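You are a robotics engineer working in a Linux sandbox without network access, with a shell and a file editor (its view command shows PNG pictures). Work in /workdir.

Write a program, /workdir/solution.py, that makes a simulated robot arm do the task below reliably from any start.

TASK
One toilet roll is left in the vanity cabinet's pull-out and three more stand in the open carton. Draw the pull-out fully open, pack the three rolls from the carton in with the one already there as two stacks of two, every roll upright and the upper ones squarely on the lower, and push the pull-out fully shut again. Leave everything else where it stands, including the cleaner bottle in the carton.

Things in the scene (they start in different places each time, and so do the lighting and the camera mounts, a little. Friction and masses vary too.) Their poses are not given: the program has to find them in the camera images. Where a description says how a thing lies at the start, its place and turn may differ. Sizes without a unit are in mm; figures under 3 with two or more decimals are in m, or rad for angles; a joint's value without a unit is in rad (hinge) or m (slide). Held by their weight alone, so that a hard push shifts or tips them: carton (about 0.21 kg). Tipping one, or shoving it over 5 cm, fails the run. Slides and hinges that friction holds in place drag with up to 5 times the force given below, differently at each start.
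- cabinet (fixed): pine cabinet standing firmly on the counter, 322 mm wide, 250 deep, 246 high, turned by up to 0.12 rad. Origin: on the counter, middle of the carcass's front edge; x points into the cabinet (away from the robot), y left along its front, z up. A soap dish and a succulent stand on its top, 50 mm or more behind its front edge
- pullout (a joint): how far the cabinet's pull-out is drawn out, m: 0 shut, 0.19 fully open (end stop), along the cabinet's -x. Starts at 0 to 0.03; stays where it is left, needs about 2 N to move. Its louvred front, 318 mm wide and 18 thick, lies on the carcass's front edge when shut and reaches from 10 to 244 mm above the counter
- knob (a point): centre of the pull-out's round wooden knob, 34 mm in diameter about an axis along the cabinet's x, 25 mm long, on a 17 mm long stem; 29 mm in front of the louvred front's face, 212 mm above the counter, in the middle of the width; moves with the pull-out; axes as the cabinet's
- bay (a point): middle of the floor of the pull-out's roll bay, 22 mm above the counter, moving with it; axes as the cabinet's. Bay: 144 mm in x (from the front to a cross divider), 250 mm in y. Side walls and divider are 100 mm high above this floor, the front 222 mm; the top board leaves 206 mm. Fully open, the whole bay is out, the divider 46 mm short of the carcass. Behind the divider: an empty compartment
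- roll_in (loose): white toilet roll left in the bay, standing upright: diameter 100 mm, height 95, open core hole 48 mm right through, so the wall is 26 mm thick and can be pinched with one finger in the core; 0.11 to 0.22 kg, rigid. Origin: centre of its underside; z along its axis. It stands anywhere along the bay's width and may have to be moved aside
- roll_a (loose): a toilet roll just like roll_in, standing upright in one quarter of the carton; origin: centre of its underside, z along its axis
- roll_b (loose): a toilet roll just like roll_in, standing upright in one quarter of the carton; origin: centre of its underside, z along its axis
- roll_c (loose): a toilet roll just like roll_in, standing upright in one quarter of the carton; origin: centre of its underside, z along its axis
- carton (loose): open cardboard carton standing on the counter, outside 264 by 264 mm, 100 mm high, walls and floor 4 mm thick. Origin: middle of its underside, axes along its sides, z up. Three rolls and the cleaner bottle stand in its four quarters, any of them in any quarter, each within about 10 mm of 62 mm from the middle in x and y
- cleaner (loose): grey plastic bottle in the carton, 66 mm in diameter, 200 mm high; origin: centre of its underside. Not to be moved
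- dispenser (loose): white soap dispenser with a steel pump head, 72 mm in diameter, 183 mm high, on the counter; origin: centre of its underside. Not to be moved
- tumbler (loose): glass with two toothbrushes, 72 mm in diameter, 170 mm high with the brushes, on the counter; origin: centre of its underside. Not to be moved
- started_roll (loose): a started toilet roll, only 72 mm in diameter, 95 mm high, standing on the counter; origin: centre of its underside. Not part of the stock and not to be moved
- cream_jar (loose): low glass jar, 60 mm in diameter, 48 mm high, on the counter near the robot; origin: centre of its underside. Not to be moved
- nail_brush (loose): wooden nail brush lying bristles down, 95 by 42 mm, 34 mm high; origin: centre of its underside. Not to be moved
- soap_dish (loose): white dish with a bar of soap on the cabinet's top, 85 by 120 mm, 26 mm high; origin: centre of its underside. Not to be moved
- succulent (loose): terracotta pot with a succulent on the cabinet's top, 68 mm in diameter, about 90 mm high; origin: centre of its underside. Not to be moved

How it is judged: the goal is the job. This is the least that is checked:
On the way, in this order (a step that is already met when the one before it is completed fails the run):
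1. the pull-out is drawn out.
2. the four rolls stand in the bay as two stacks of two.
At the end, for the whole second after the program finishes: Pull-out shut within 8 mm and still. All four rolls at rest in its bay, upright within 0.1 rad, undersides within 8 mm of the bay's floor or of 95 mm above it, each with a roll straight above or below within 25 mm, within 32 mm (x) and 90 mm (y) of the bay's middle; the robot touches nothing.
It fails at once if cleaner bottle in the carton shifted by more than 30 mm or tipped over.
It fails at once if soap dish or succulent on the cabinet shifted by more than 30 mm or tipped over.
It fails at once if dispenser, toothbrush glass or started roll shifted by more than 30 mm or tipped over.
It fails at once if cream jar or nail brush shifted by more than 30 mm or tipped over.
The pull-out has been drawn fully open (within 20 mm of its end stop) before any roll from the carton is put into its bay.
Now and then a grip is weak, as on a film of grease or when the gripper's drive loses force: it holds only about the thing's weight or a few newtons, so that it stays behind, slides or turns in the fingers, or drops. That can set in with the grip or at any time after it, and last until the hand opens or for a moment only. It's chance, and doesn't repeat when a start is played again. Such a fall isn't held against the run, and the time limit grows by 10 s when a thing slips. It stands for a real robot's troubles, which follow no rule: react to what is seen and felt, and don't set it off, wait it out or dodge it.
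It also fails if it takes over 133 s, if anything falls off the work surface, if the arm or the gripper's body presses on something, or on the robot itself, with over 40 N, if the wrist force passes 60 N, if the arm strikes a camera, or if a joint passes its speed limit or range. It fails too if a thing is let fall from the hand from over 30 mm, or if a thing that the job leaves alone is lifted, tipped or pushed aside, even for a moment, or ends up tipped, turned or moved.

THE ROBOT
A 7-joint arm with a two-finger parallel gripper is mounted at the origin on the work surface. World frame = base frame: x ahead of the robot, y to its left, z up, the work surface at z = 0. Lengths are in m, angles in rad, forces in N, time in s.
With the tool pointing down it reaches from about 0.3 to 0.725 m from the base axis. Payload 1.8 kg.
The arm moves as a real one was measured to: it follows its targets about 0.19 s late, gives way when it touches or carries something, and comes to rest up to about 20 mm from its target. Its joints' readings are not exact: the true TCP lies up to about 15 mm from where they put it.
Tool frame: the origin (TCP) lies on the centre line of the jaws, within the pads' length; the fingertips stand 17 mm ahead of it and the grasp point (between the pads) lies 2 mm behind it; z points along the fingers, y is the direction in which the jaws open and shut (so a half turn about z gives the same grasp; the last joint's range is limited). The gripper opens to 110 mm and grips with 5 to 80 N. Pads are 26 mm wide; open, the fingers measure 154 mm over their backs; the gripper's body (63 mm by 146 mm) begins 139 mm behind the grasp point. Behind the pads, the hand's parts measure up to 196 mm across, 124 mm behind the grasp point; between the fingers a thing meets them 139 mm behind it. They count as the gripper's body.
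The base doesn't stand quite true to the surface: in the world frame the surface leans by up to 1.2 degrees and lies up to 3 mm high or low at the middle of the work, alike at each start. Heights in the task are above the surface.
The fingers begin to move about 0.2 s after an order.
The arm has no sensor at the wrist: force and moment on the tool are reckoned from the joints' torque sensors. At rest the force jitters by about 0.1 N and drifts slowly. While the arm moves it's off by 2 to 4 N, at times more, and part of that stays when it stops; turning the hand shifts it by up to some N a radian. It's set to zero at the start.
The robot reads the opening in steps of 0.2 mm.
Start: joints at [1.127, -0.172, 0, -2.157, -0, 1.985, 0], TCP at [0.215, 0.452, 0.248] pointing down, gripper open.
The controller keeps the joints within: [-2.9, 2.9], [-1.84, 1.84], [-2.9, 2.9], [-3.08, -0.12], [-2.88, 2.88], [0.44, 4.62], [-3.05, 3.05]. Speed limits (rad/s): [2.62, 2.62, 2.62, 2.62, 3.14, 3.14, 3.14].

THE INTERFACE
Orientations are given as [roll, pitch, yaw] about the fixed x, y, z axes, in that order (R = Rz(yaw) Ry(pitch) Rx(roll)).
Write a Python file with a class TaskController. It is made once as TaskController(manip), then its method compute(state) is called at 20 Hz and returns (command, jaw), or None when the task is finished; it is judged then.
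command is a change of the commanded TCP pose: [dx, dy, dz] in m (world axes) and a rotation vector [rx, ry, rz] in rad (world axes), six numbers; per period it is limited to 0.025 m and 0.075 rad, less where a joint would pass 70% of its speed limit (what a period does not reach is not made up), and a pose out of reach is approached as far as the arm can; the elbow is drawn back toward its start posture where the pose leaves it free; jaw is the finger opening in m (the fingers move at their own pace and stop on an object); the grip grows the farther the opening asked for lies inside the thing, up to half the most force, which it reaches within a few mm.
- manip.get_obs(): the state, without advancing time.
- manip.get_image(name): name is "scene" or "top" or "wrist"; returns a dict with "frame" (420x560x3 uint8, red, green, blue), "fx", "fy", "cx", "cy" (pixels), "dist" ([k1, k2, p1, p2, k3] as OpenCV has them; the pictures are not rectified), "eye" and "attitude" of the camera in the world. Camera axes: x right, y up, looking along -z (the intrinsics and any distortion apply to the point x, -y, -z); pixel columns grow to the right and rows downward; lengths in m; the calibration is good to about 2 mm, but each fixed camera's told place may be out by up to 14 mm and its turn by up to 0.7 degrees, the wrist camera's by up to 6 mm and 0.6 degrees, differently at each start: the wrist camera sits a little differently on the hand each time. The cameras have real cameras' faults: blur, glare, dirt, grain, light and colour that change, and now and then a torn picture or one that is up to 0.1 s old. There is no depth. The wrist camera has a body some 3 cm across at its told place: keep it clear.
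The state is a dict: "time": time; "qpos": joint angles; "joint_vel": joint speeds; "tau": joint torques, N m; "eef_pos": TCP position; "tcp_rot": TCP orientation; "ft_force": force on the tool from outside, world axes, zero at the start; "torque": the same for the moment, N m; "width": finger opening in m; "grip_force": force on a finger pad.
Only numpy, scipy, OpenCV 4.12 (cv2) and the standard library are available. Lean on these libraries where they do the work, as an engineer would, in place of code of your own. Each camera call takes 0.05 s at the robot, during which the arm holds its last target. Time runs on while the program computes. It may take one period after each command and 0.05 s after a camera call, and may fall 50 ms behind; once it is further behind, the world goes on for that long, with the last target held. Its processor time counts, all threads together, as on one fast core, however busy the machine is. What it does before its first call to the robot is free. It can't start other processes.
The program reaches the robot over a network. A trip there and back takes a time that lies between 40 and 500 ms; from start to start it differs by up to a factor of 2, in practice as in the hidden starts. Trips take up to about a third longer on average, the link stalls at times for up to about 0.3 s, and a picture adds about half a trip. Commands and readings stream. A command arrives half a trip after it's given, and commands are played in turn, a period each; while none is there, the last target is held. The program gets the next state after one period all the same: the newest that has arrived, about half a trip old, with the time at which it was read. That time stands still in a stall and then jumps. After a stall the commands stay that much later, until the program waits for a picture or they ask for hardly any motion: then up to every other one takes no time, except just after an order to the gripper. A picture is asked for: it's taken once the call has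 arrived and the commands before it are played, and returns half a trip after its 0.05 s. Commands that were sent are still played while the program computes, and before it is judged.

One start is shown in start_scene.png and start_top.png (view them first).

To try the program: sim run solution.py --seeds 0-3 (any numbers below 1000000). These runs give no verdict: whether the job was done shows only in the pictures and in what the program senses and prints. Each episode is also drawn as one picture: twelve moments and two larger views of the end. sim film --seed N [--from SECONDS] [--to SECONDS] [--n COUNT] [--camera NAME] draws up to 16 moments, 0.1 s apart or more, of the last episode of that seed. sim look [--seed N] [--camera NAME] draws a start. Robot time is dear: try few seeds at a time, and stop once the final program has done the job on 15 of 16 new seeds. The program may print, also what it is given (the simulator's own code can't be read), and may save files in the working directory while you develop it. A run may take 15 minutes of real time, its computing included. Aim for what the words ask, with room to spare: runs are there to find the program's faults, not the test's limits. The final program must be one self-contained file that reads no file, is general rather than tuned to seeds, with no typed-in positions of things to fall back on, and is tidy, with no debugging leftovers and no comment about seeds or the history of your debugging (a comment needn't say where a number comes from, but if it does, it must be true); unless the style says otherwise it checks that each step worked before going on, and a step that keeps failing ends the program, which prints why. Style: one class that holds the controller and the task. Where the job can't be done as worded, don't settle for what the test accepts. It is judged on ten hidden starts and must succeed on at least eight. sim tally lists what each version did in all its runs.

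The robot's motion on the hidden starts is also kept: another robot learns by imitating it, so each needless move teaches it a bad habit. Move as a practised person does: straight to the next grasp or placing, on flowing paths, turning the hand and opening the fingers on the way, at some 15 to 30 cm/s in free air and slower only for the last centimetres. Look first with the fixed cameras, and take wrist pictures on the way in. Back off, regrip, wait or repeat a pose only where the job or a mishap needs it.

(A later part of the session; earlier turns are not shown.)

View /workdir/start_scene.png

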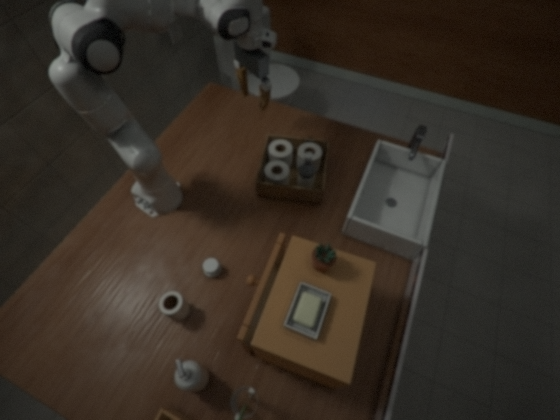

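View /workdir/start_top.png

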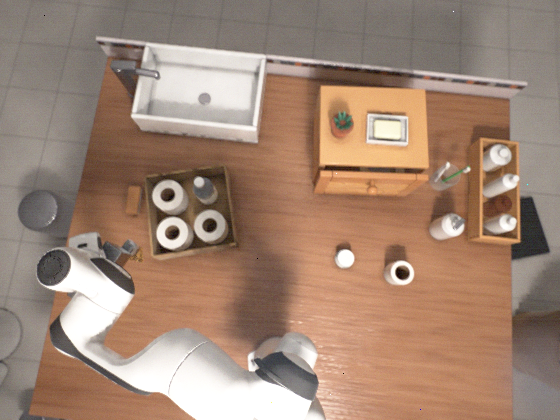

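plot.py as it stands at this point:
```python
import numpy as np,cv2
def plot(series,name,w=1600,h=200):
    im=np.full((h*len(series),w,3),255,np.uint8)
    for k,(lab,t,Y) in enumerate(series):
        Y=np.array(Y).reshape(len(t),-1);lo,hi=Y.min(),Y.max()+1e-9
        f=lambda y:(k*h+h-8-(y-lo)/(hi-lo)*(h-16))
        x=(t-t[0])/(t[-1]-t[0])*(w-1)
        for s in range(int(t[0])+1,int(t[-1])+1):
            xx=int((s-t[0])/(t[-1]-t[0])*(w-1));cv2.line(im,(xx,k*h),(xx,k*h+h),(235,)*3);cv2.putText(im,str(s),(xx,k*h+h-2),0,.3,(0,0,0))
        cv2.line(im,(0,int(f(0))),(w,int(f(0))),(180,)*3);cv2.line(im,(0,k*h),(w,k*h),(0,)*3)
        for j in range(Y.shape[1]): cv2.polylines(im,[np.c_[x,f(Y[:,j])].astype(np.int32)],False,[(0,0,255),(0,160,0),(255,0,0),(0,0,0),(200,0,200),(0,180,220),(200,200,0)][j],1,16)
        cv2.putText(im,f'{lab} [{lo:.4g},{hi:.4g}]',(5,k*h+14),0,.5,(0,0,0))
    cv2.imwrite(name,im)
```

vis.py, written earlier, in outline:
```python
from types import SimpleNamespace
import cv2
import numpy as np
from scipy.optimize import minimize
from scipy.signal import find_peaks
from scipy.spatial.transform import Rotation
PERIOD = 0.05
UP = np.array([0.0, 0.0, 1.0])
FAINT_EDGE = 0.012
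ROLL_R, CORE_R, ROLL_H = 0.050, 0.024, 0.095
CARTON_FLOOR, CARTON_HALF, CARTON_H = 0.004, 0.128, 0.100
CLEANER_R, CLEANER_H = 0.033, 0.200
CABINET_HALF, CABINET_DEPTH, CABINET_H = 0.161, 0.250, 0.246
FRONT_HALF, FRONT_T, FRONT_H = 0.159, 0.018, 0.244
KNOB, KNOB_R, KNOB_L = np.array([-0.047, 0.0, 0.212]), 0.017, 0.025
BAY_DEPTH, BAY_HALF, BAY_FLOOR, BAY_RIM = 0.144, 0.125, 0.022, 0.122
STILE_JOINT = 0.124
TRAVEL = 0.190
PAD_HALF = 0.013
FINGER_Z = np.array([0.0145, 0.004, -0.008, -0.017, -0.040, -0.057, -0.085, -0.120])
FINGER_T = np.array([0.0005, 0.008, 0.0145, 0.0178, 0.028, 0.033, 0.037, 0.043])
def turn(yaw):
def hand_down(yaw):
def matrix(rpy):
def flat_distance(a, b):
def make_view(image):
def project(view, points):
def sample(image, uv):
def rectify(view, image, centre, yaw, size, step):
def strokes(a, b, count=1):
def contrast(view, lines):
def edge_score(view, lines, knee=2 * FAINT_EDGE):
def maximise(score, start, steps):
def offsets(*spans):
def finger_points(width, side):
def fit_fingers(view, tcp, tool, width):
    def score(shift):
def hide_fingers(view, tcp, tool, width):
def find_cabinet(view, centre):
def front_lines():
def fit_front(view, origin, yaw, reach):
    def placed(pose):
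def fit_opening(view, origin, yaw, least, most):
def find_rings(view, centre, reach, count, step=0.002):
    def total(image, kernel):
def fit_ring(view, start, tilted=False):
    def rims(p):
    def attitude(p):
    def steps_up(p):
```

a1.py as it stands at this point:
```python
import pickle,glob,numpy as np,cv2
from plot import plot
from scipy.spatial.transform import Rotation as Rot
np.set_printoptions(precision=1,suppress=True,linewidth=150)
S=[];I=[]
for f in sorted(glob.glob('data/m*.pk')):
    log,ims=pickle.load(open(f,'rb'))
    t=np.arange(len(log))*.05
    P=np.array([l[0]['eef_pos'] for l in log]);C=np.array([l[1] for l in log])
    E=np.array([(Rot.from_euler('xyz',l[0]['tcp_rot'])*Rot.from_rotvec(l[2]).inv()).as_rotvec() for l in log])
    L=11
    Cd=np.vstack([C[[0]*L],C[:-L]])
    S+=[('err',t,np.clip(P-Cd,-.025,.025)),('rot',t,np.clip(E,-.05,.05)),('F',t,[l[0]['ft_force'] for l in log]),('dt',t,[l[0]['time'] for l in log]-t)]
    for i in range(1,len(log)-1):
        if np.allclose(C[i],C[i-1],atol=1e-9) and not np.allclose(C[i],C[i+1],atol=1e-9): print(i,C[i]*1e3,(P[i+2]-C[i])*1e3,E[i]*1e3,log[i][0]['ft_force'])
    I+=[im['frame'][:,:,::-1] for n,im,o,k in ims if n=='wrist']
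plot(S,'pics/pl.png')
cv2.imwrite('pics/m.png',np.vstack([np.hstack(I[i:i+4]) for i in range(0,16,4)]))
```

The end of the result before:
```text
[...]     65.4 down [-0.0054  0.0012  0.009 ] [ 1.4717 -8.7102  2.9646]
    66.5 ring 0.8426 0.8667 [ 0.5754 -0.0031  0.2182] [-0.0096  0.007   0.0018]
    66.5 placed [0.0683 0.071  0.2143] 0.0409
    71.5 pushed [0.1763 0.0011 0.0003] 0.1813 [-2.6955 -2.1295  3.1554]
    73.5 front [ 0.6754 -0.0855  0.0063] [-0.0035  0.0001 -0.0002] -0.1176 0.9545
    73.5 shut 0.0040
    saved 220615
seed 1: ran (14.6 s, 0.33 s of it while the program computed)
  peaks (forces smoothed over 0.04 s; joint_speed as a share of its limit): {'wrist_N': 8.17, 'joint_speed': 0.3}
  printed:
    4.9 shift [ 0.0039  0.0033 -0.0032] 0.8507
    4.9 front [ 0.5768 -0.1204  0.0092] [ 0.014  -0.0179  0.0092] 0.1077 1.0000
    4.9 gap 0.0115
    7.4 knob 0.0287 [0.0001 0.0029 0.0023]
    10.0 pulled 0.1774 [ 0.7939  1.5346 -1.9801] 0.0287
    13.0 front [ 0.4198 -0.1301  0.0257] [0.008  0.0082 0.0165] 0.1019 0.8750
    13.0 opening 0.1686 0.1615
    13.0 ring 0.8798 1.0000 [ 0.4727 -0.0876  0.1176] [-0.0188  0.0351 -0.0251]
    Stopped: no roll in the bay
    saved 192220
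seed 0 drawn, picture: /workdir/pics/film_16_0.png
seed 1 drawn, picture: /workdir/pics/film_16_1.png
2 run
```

```bash
cd /workdir; cat > show.py <<'E'
import sys,pickle,glob,numpy as np,cv2
from plot import plot
def load(k): return pickle.load(open(sorted(glob.glob(f'data/r*_{k}.pk'))[-1],'rb'))
if __name__=='__main__':
    I=[]
    for k in sys.argv[1:]:
        k,*sel=k.split(':');log,ims,notes,sh=load(k)
        for i,(n,im,st) in enumerate(ims):
            if (sel and str(i) in sel) or (not sel and i>1):
                f=im['frame'][:,:,::-1];f=(255*(f/max(np.percentile(f,99.5),1)).clip(0,1)**.8).astype(np.uint8).copy()
                cv2.putText(f,f"{i} {st['time']:.1f}",(5,20),0,.7,(255,255,0),2);I.append(f)
    w=4 if len(I)>9 else 3
    I+=[0*I[0]]*(-len(I)%w)
    cv2.imwrite('pics/m.png',np.vstack([np.hstack(I[i:i+w]) for i in range(0,len(I),w)]))
E
python3 show.py 220615 192220
```

View /workdir/pics/m.png

View /workdir/pics/film_16_0.png

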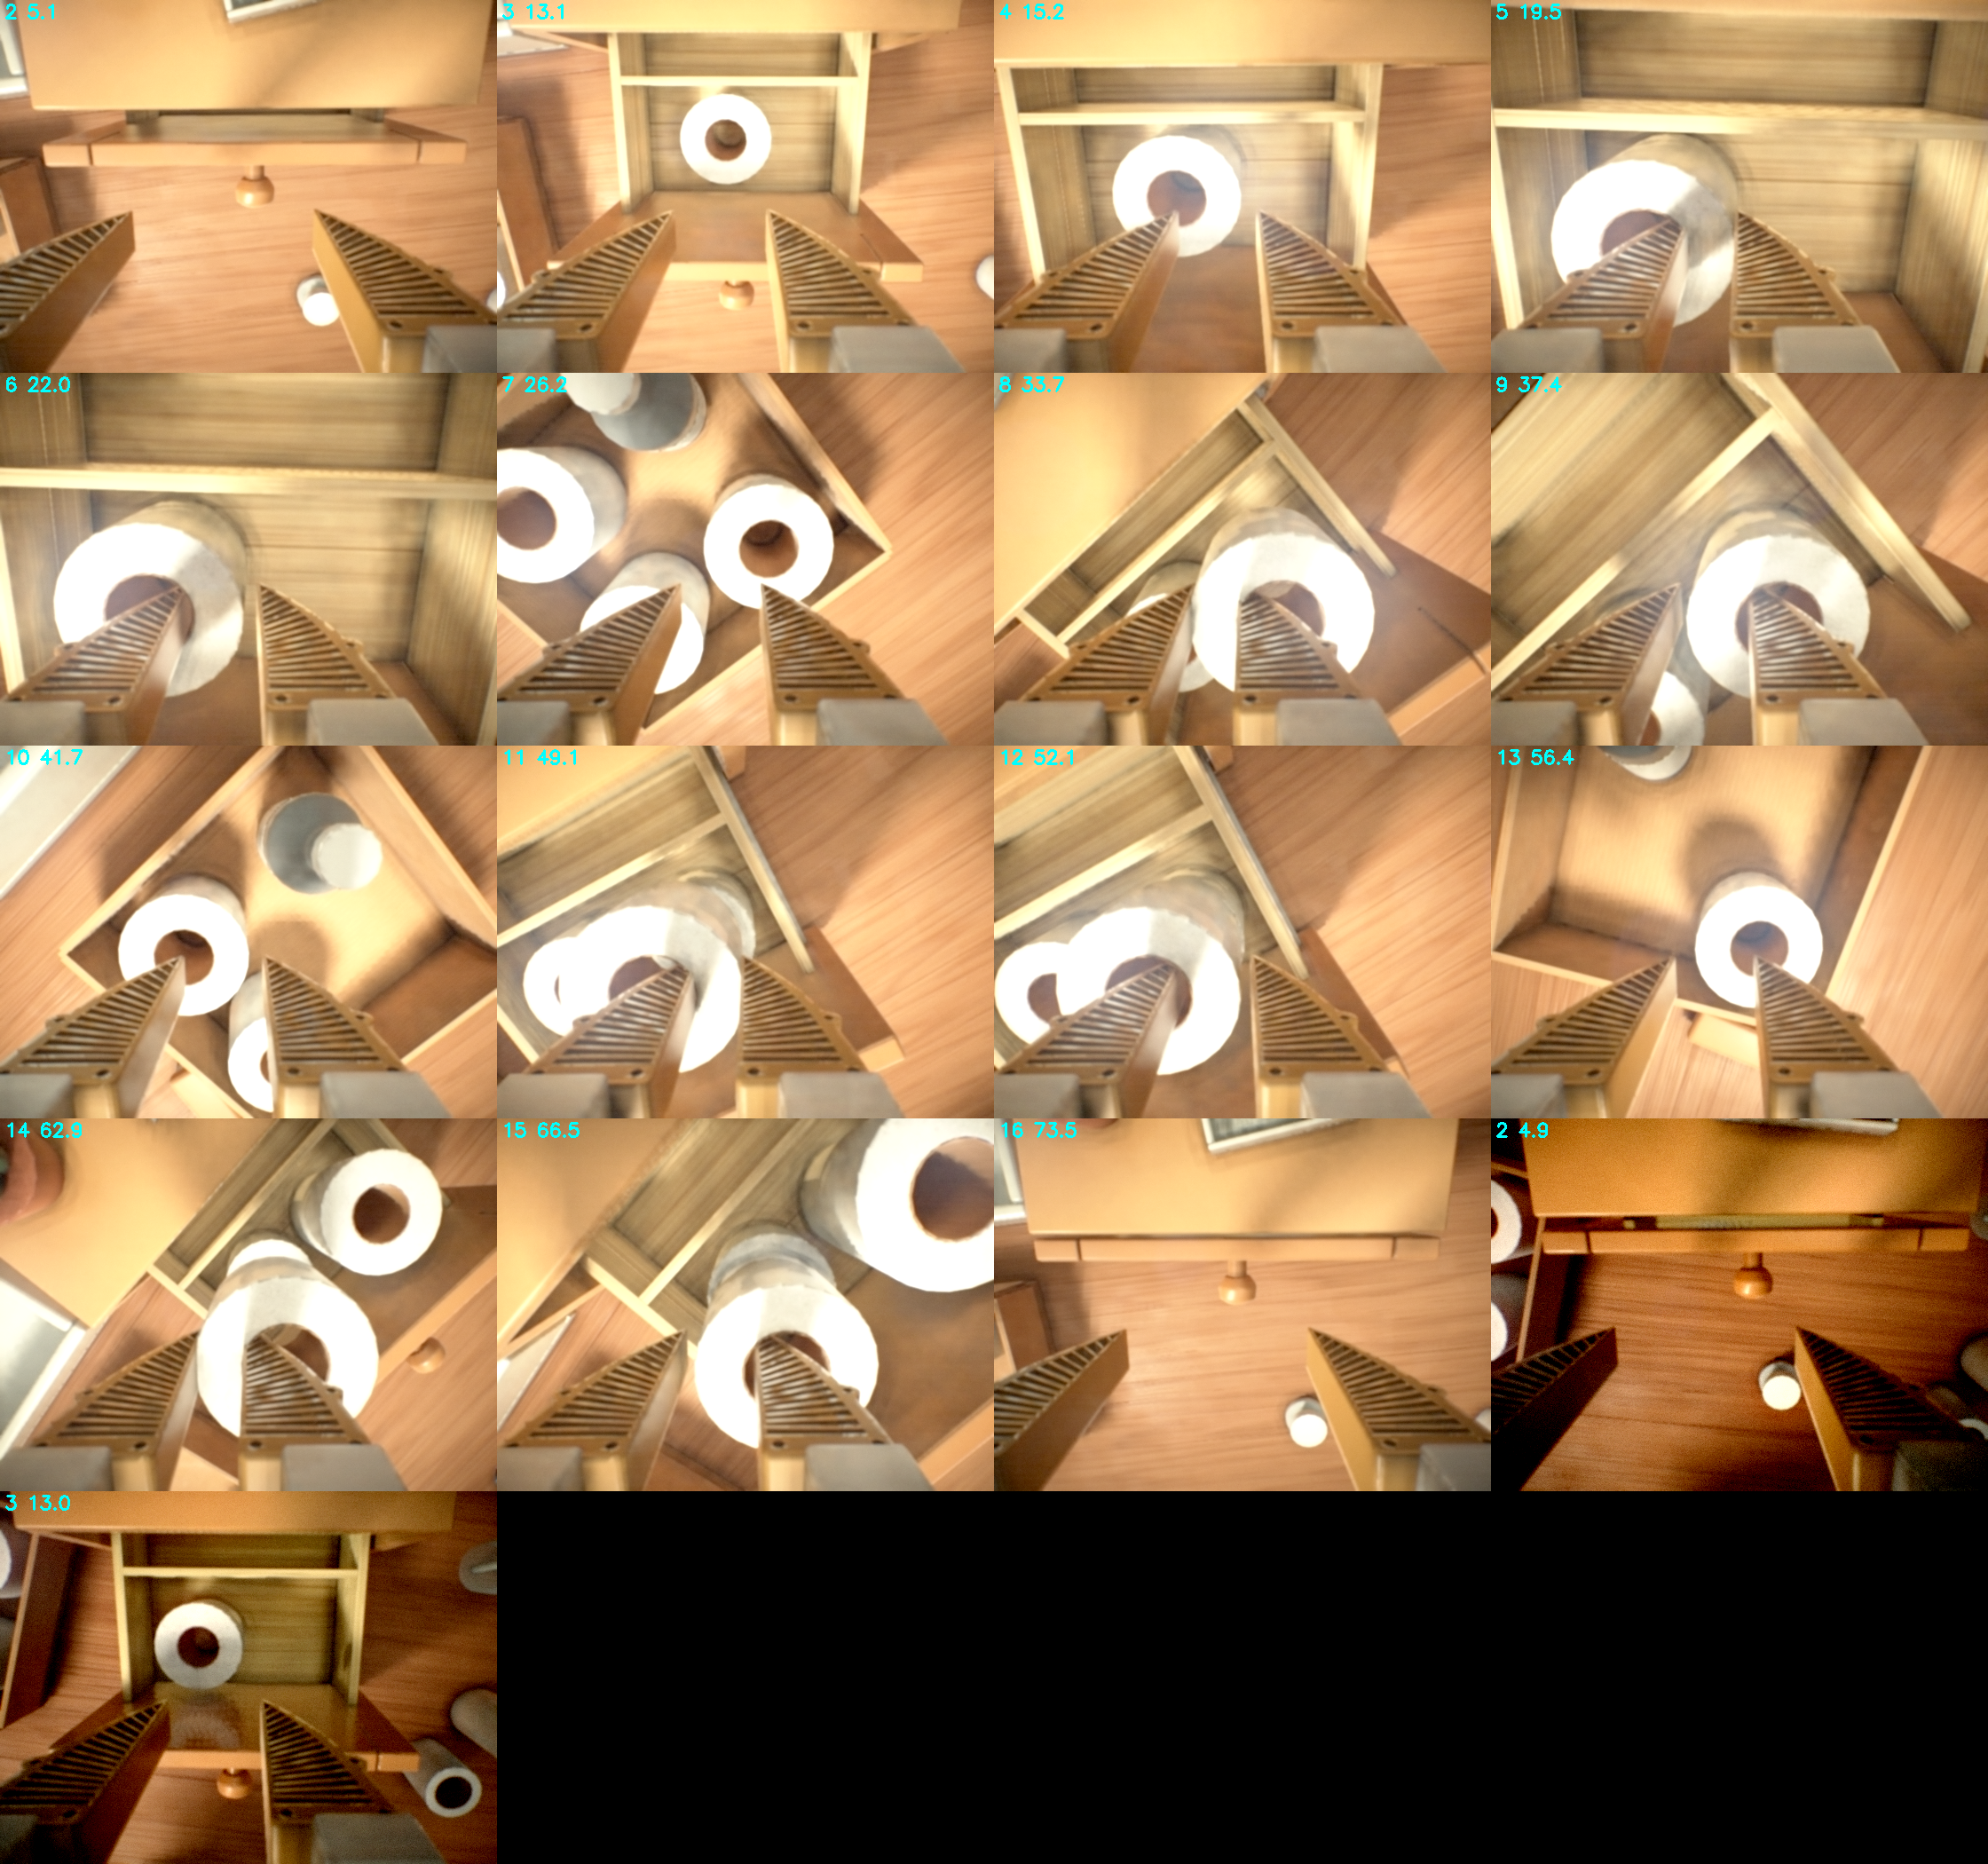

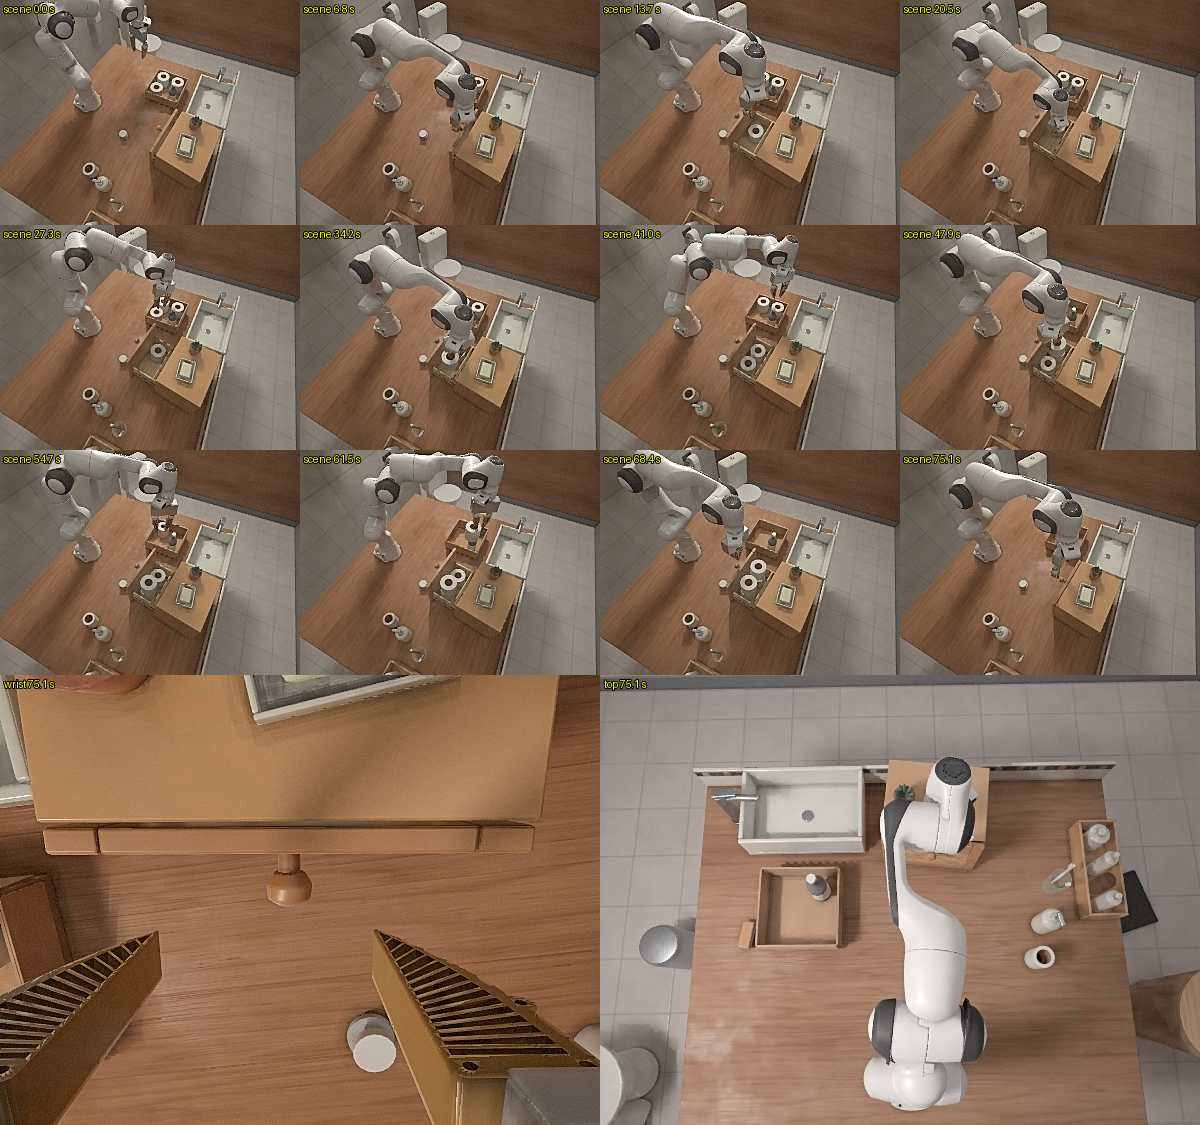

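```bash
cd /workdir; cat > tr.py <<'E'
import sys
from show import *
from scipy.spatial.transform import Rotation as Rot
k,t0,t1=sys.argv[1],float(sys.argv[2]),float(sys.argv[3])
log,ims,notes,sh=load(k)
t=np.array([l[0]['time'] for l in log]);P=np.array([l[0]['eef_pos'] for l in log]);A=np.array([l[1] for l in log])
C=np.array([.2147,.4515,.2481])+np.cumsum([l[3][:3] for l in log],0)
D=int(sys.argv[4]) if len(sys.argv)>4 else 13
sh=lambda X:np.vstack([X[[0]*D],X[:-D]])
E=np.array([(Rot.from_euler('xyz',l[0]['tcp_rot'])*Rot.from_euler('xyz',[np.pi,0,l[2]]).inv()).as_rotvec()[:2] for l in log])
m=(t>t0)&(t<t1);t=t[m]
g=lambda n:np.array([l[0][n] for l in log])[m]
plot([('P',t,(P-P[m].mean(0))[m]),('P-aim',t,np.clip(P-sh(A),-.02,.02)[m]),('P-cmd',t,np.clip(P-sh(C),-.03,.03)[m]),('tilt',t,E[m]),('F',t,g('ft_force')),('w',t,g('width')),('grip',t,g('grip_force'))],'pics/pl.png',w=1900)
E
mv tr.py trk.py; python3 trk.py 220615 3 75
cat > t2.py <<'E'
from show import *
from vis import *
def view_of(ims,i,sh,hide=True):
    n,im,st=ims[i];v=make_view(im);T=matrix(st['tcp_rot'])
    if n=='wrist':
        v.eye+=T@sh
        if hide: hide_fingers(v,st['eef_pos'],T,st['width'])
    return v
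if __name__=='__main__':
    log,ims,notes,sh=load(220615);v=view_of(ims,3,sh)
    o=np.array([.4988,-.0651,.004]);y=-.124
    r,c,ax=rectify(v,ims[3][1]['frame'][:,:,::-1].copy(),o+turn(y)@[.1,0,.122],y,(1201,1601),.0002)
    for x in (0,144,152,156): cv2.line(r,(600+(x-100)*5,0),(600+(x-100)*5,1600),(255,0,0))
    for x in (125,-125,137,-137): cv2.line(r,(0,800+x*5),(1200,800+x*5),(255,0,0))
    cv2.imwrite('pics/m.png',r)
E
python3 t2.py
```

View /workdir/pics/pl.png

View /workdir/pics/m.png

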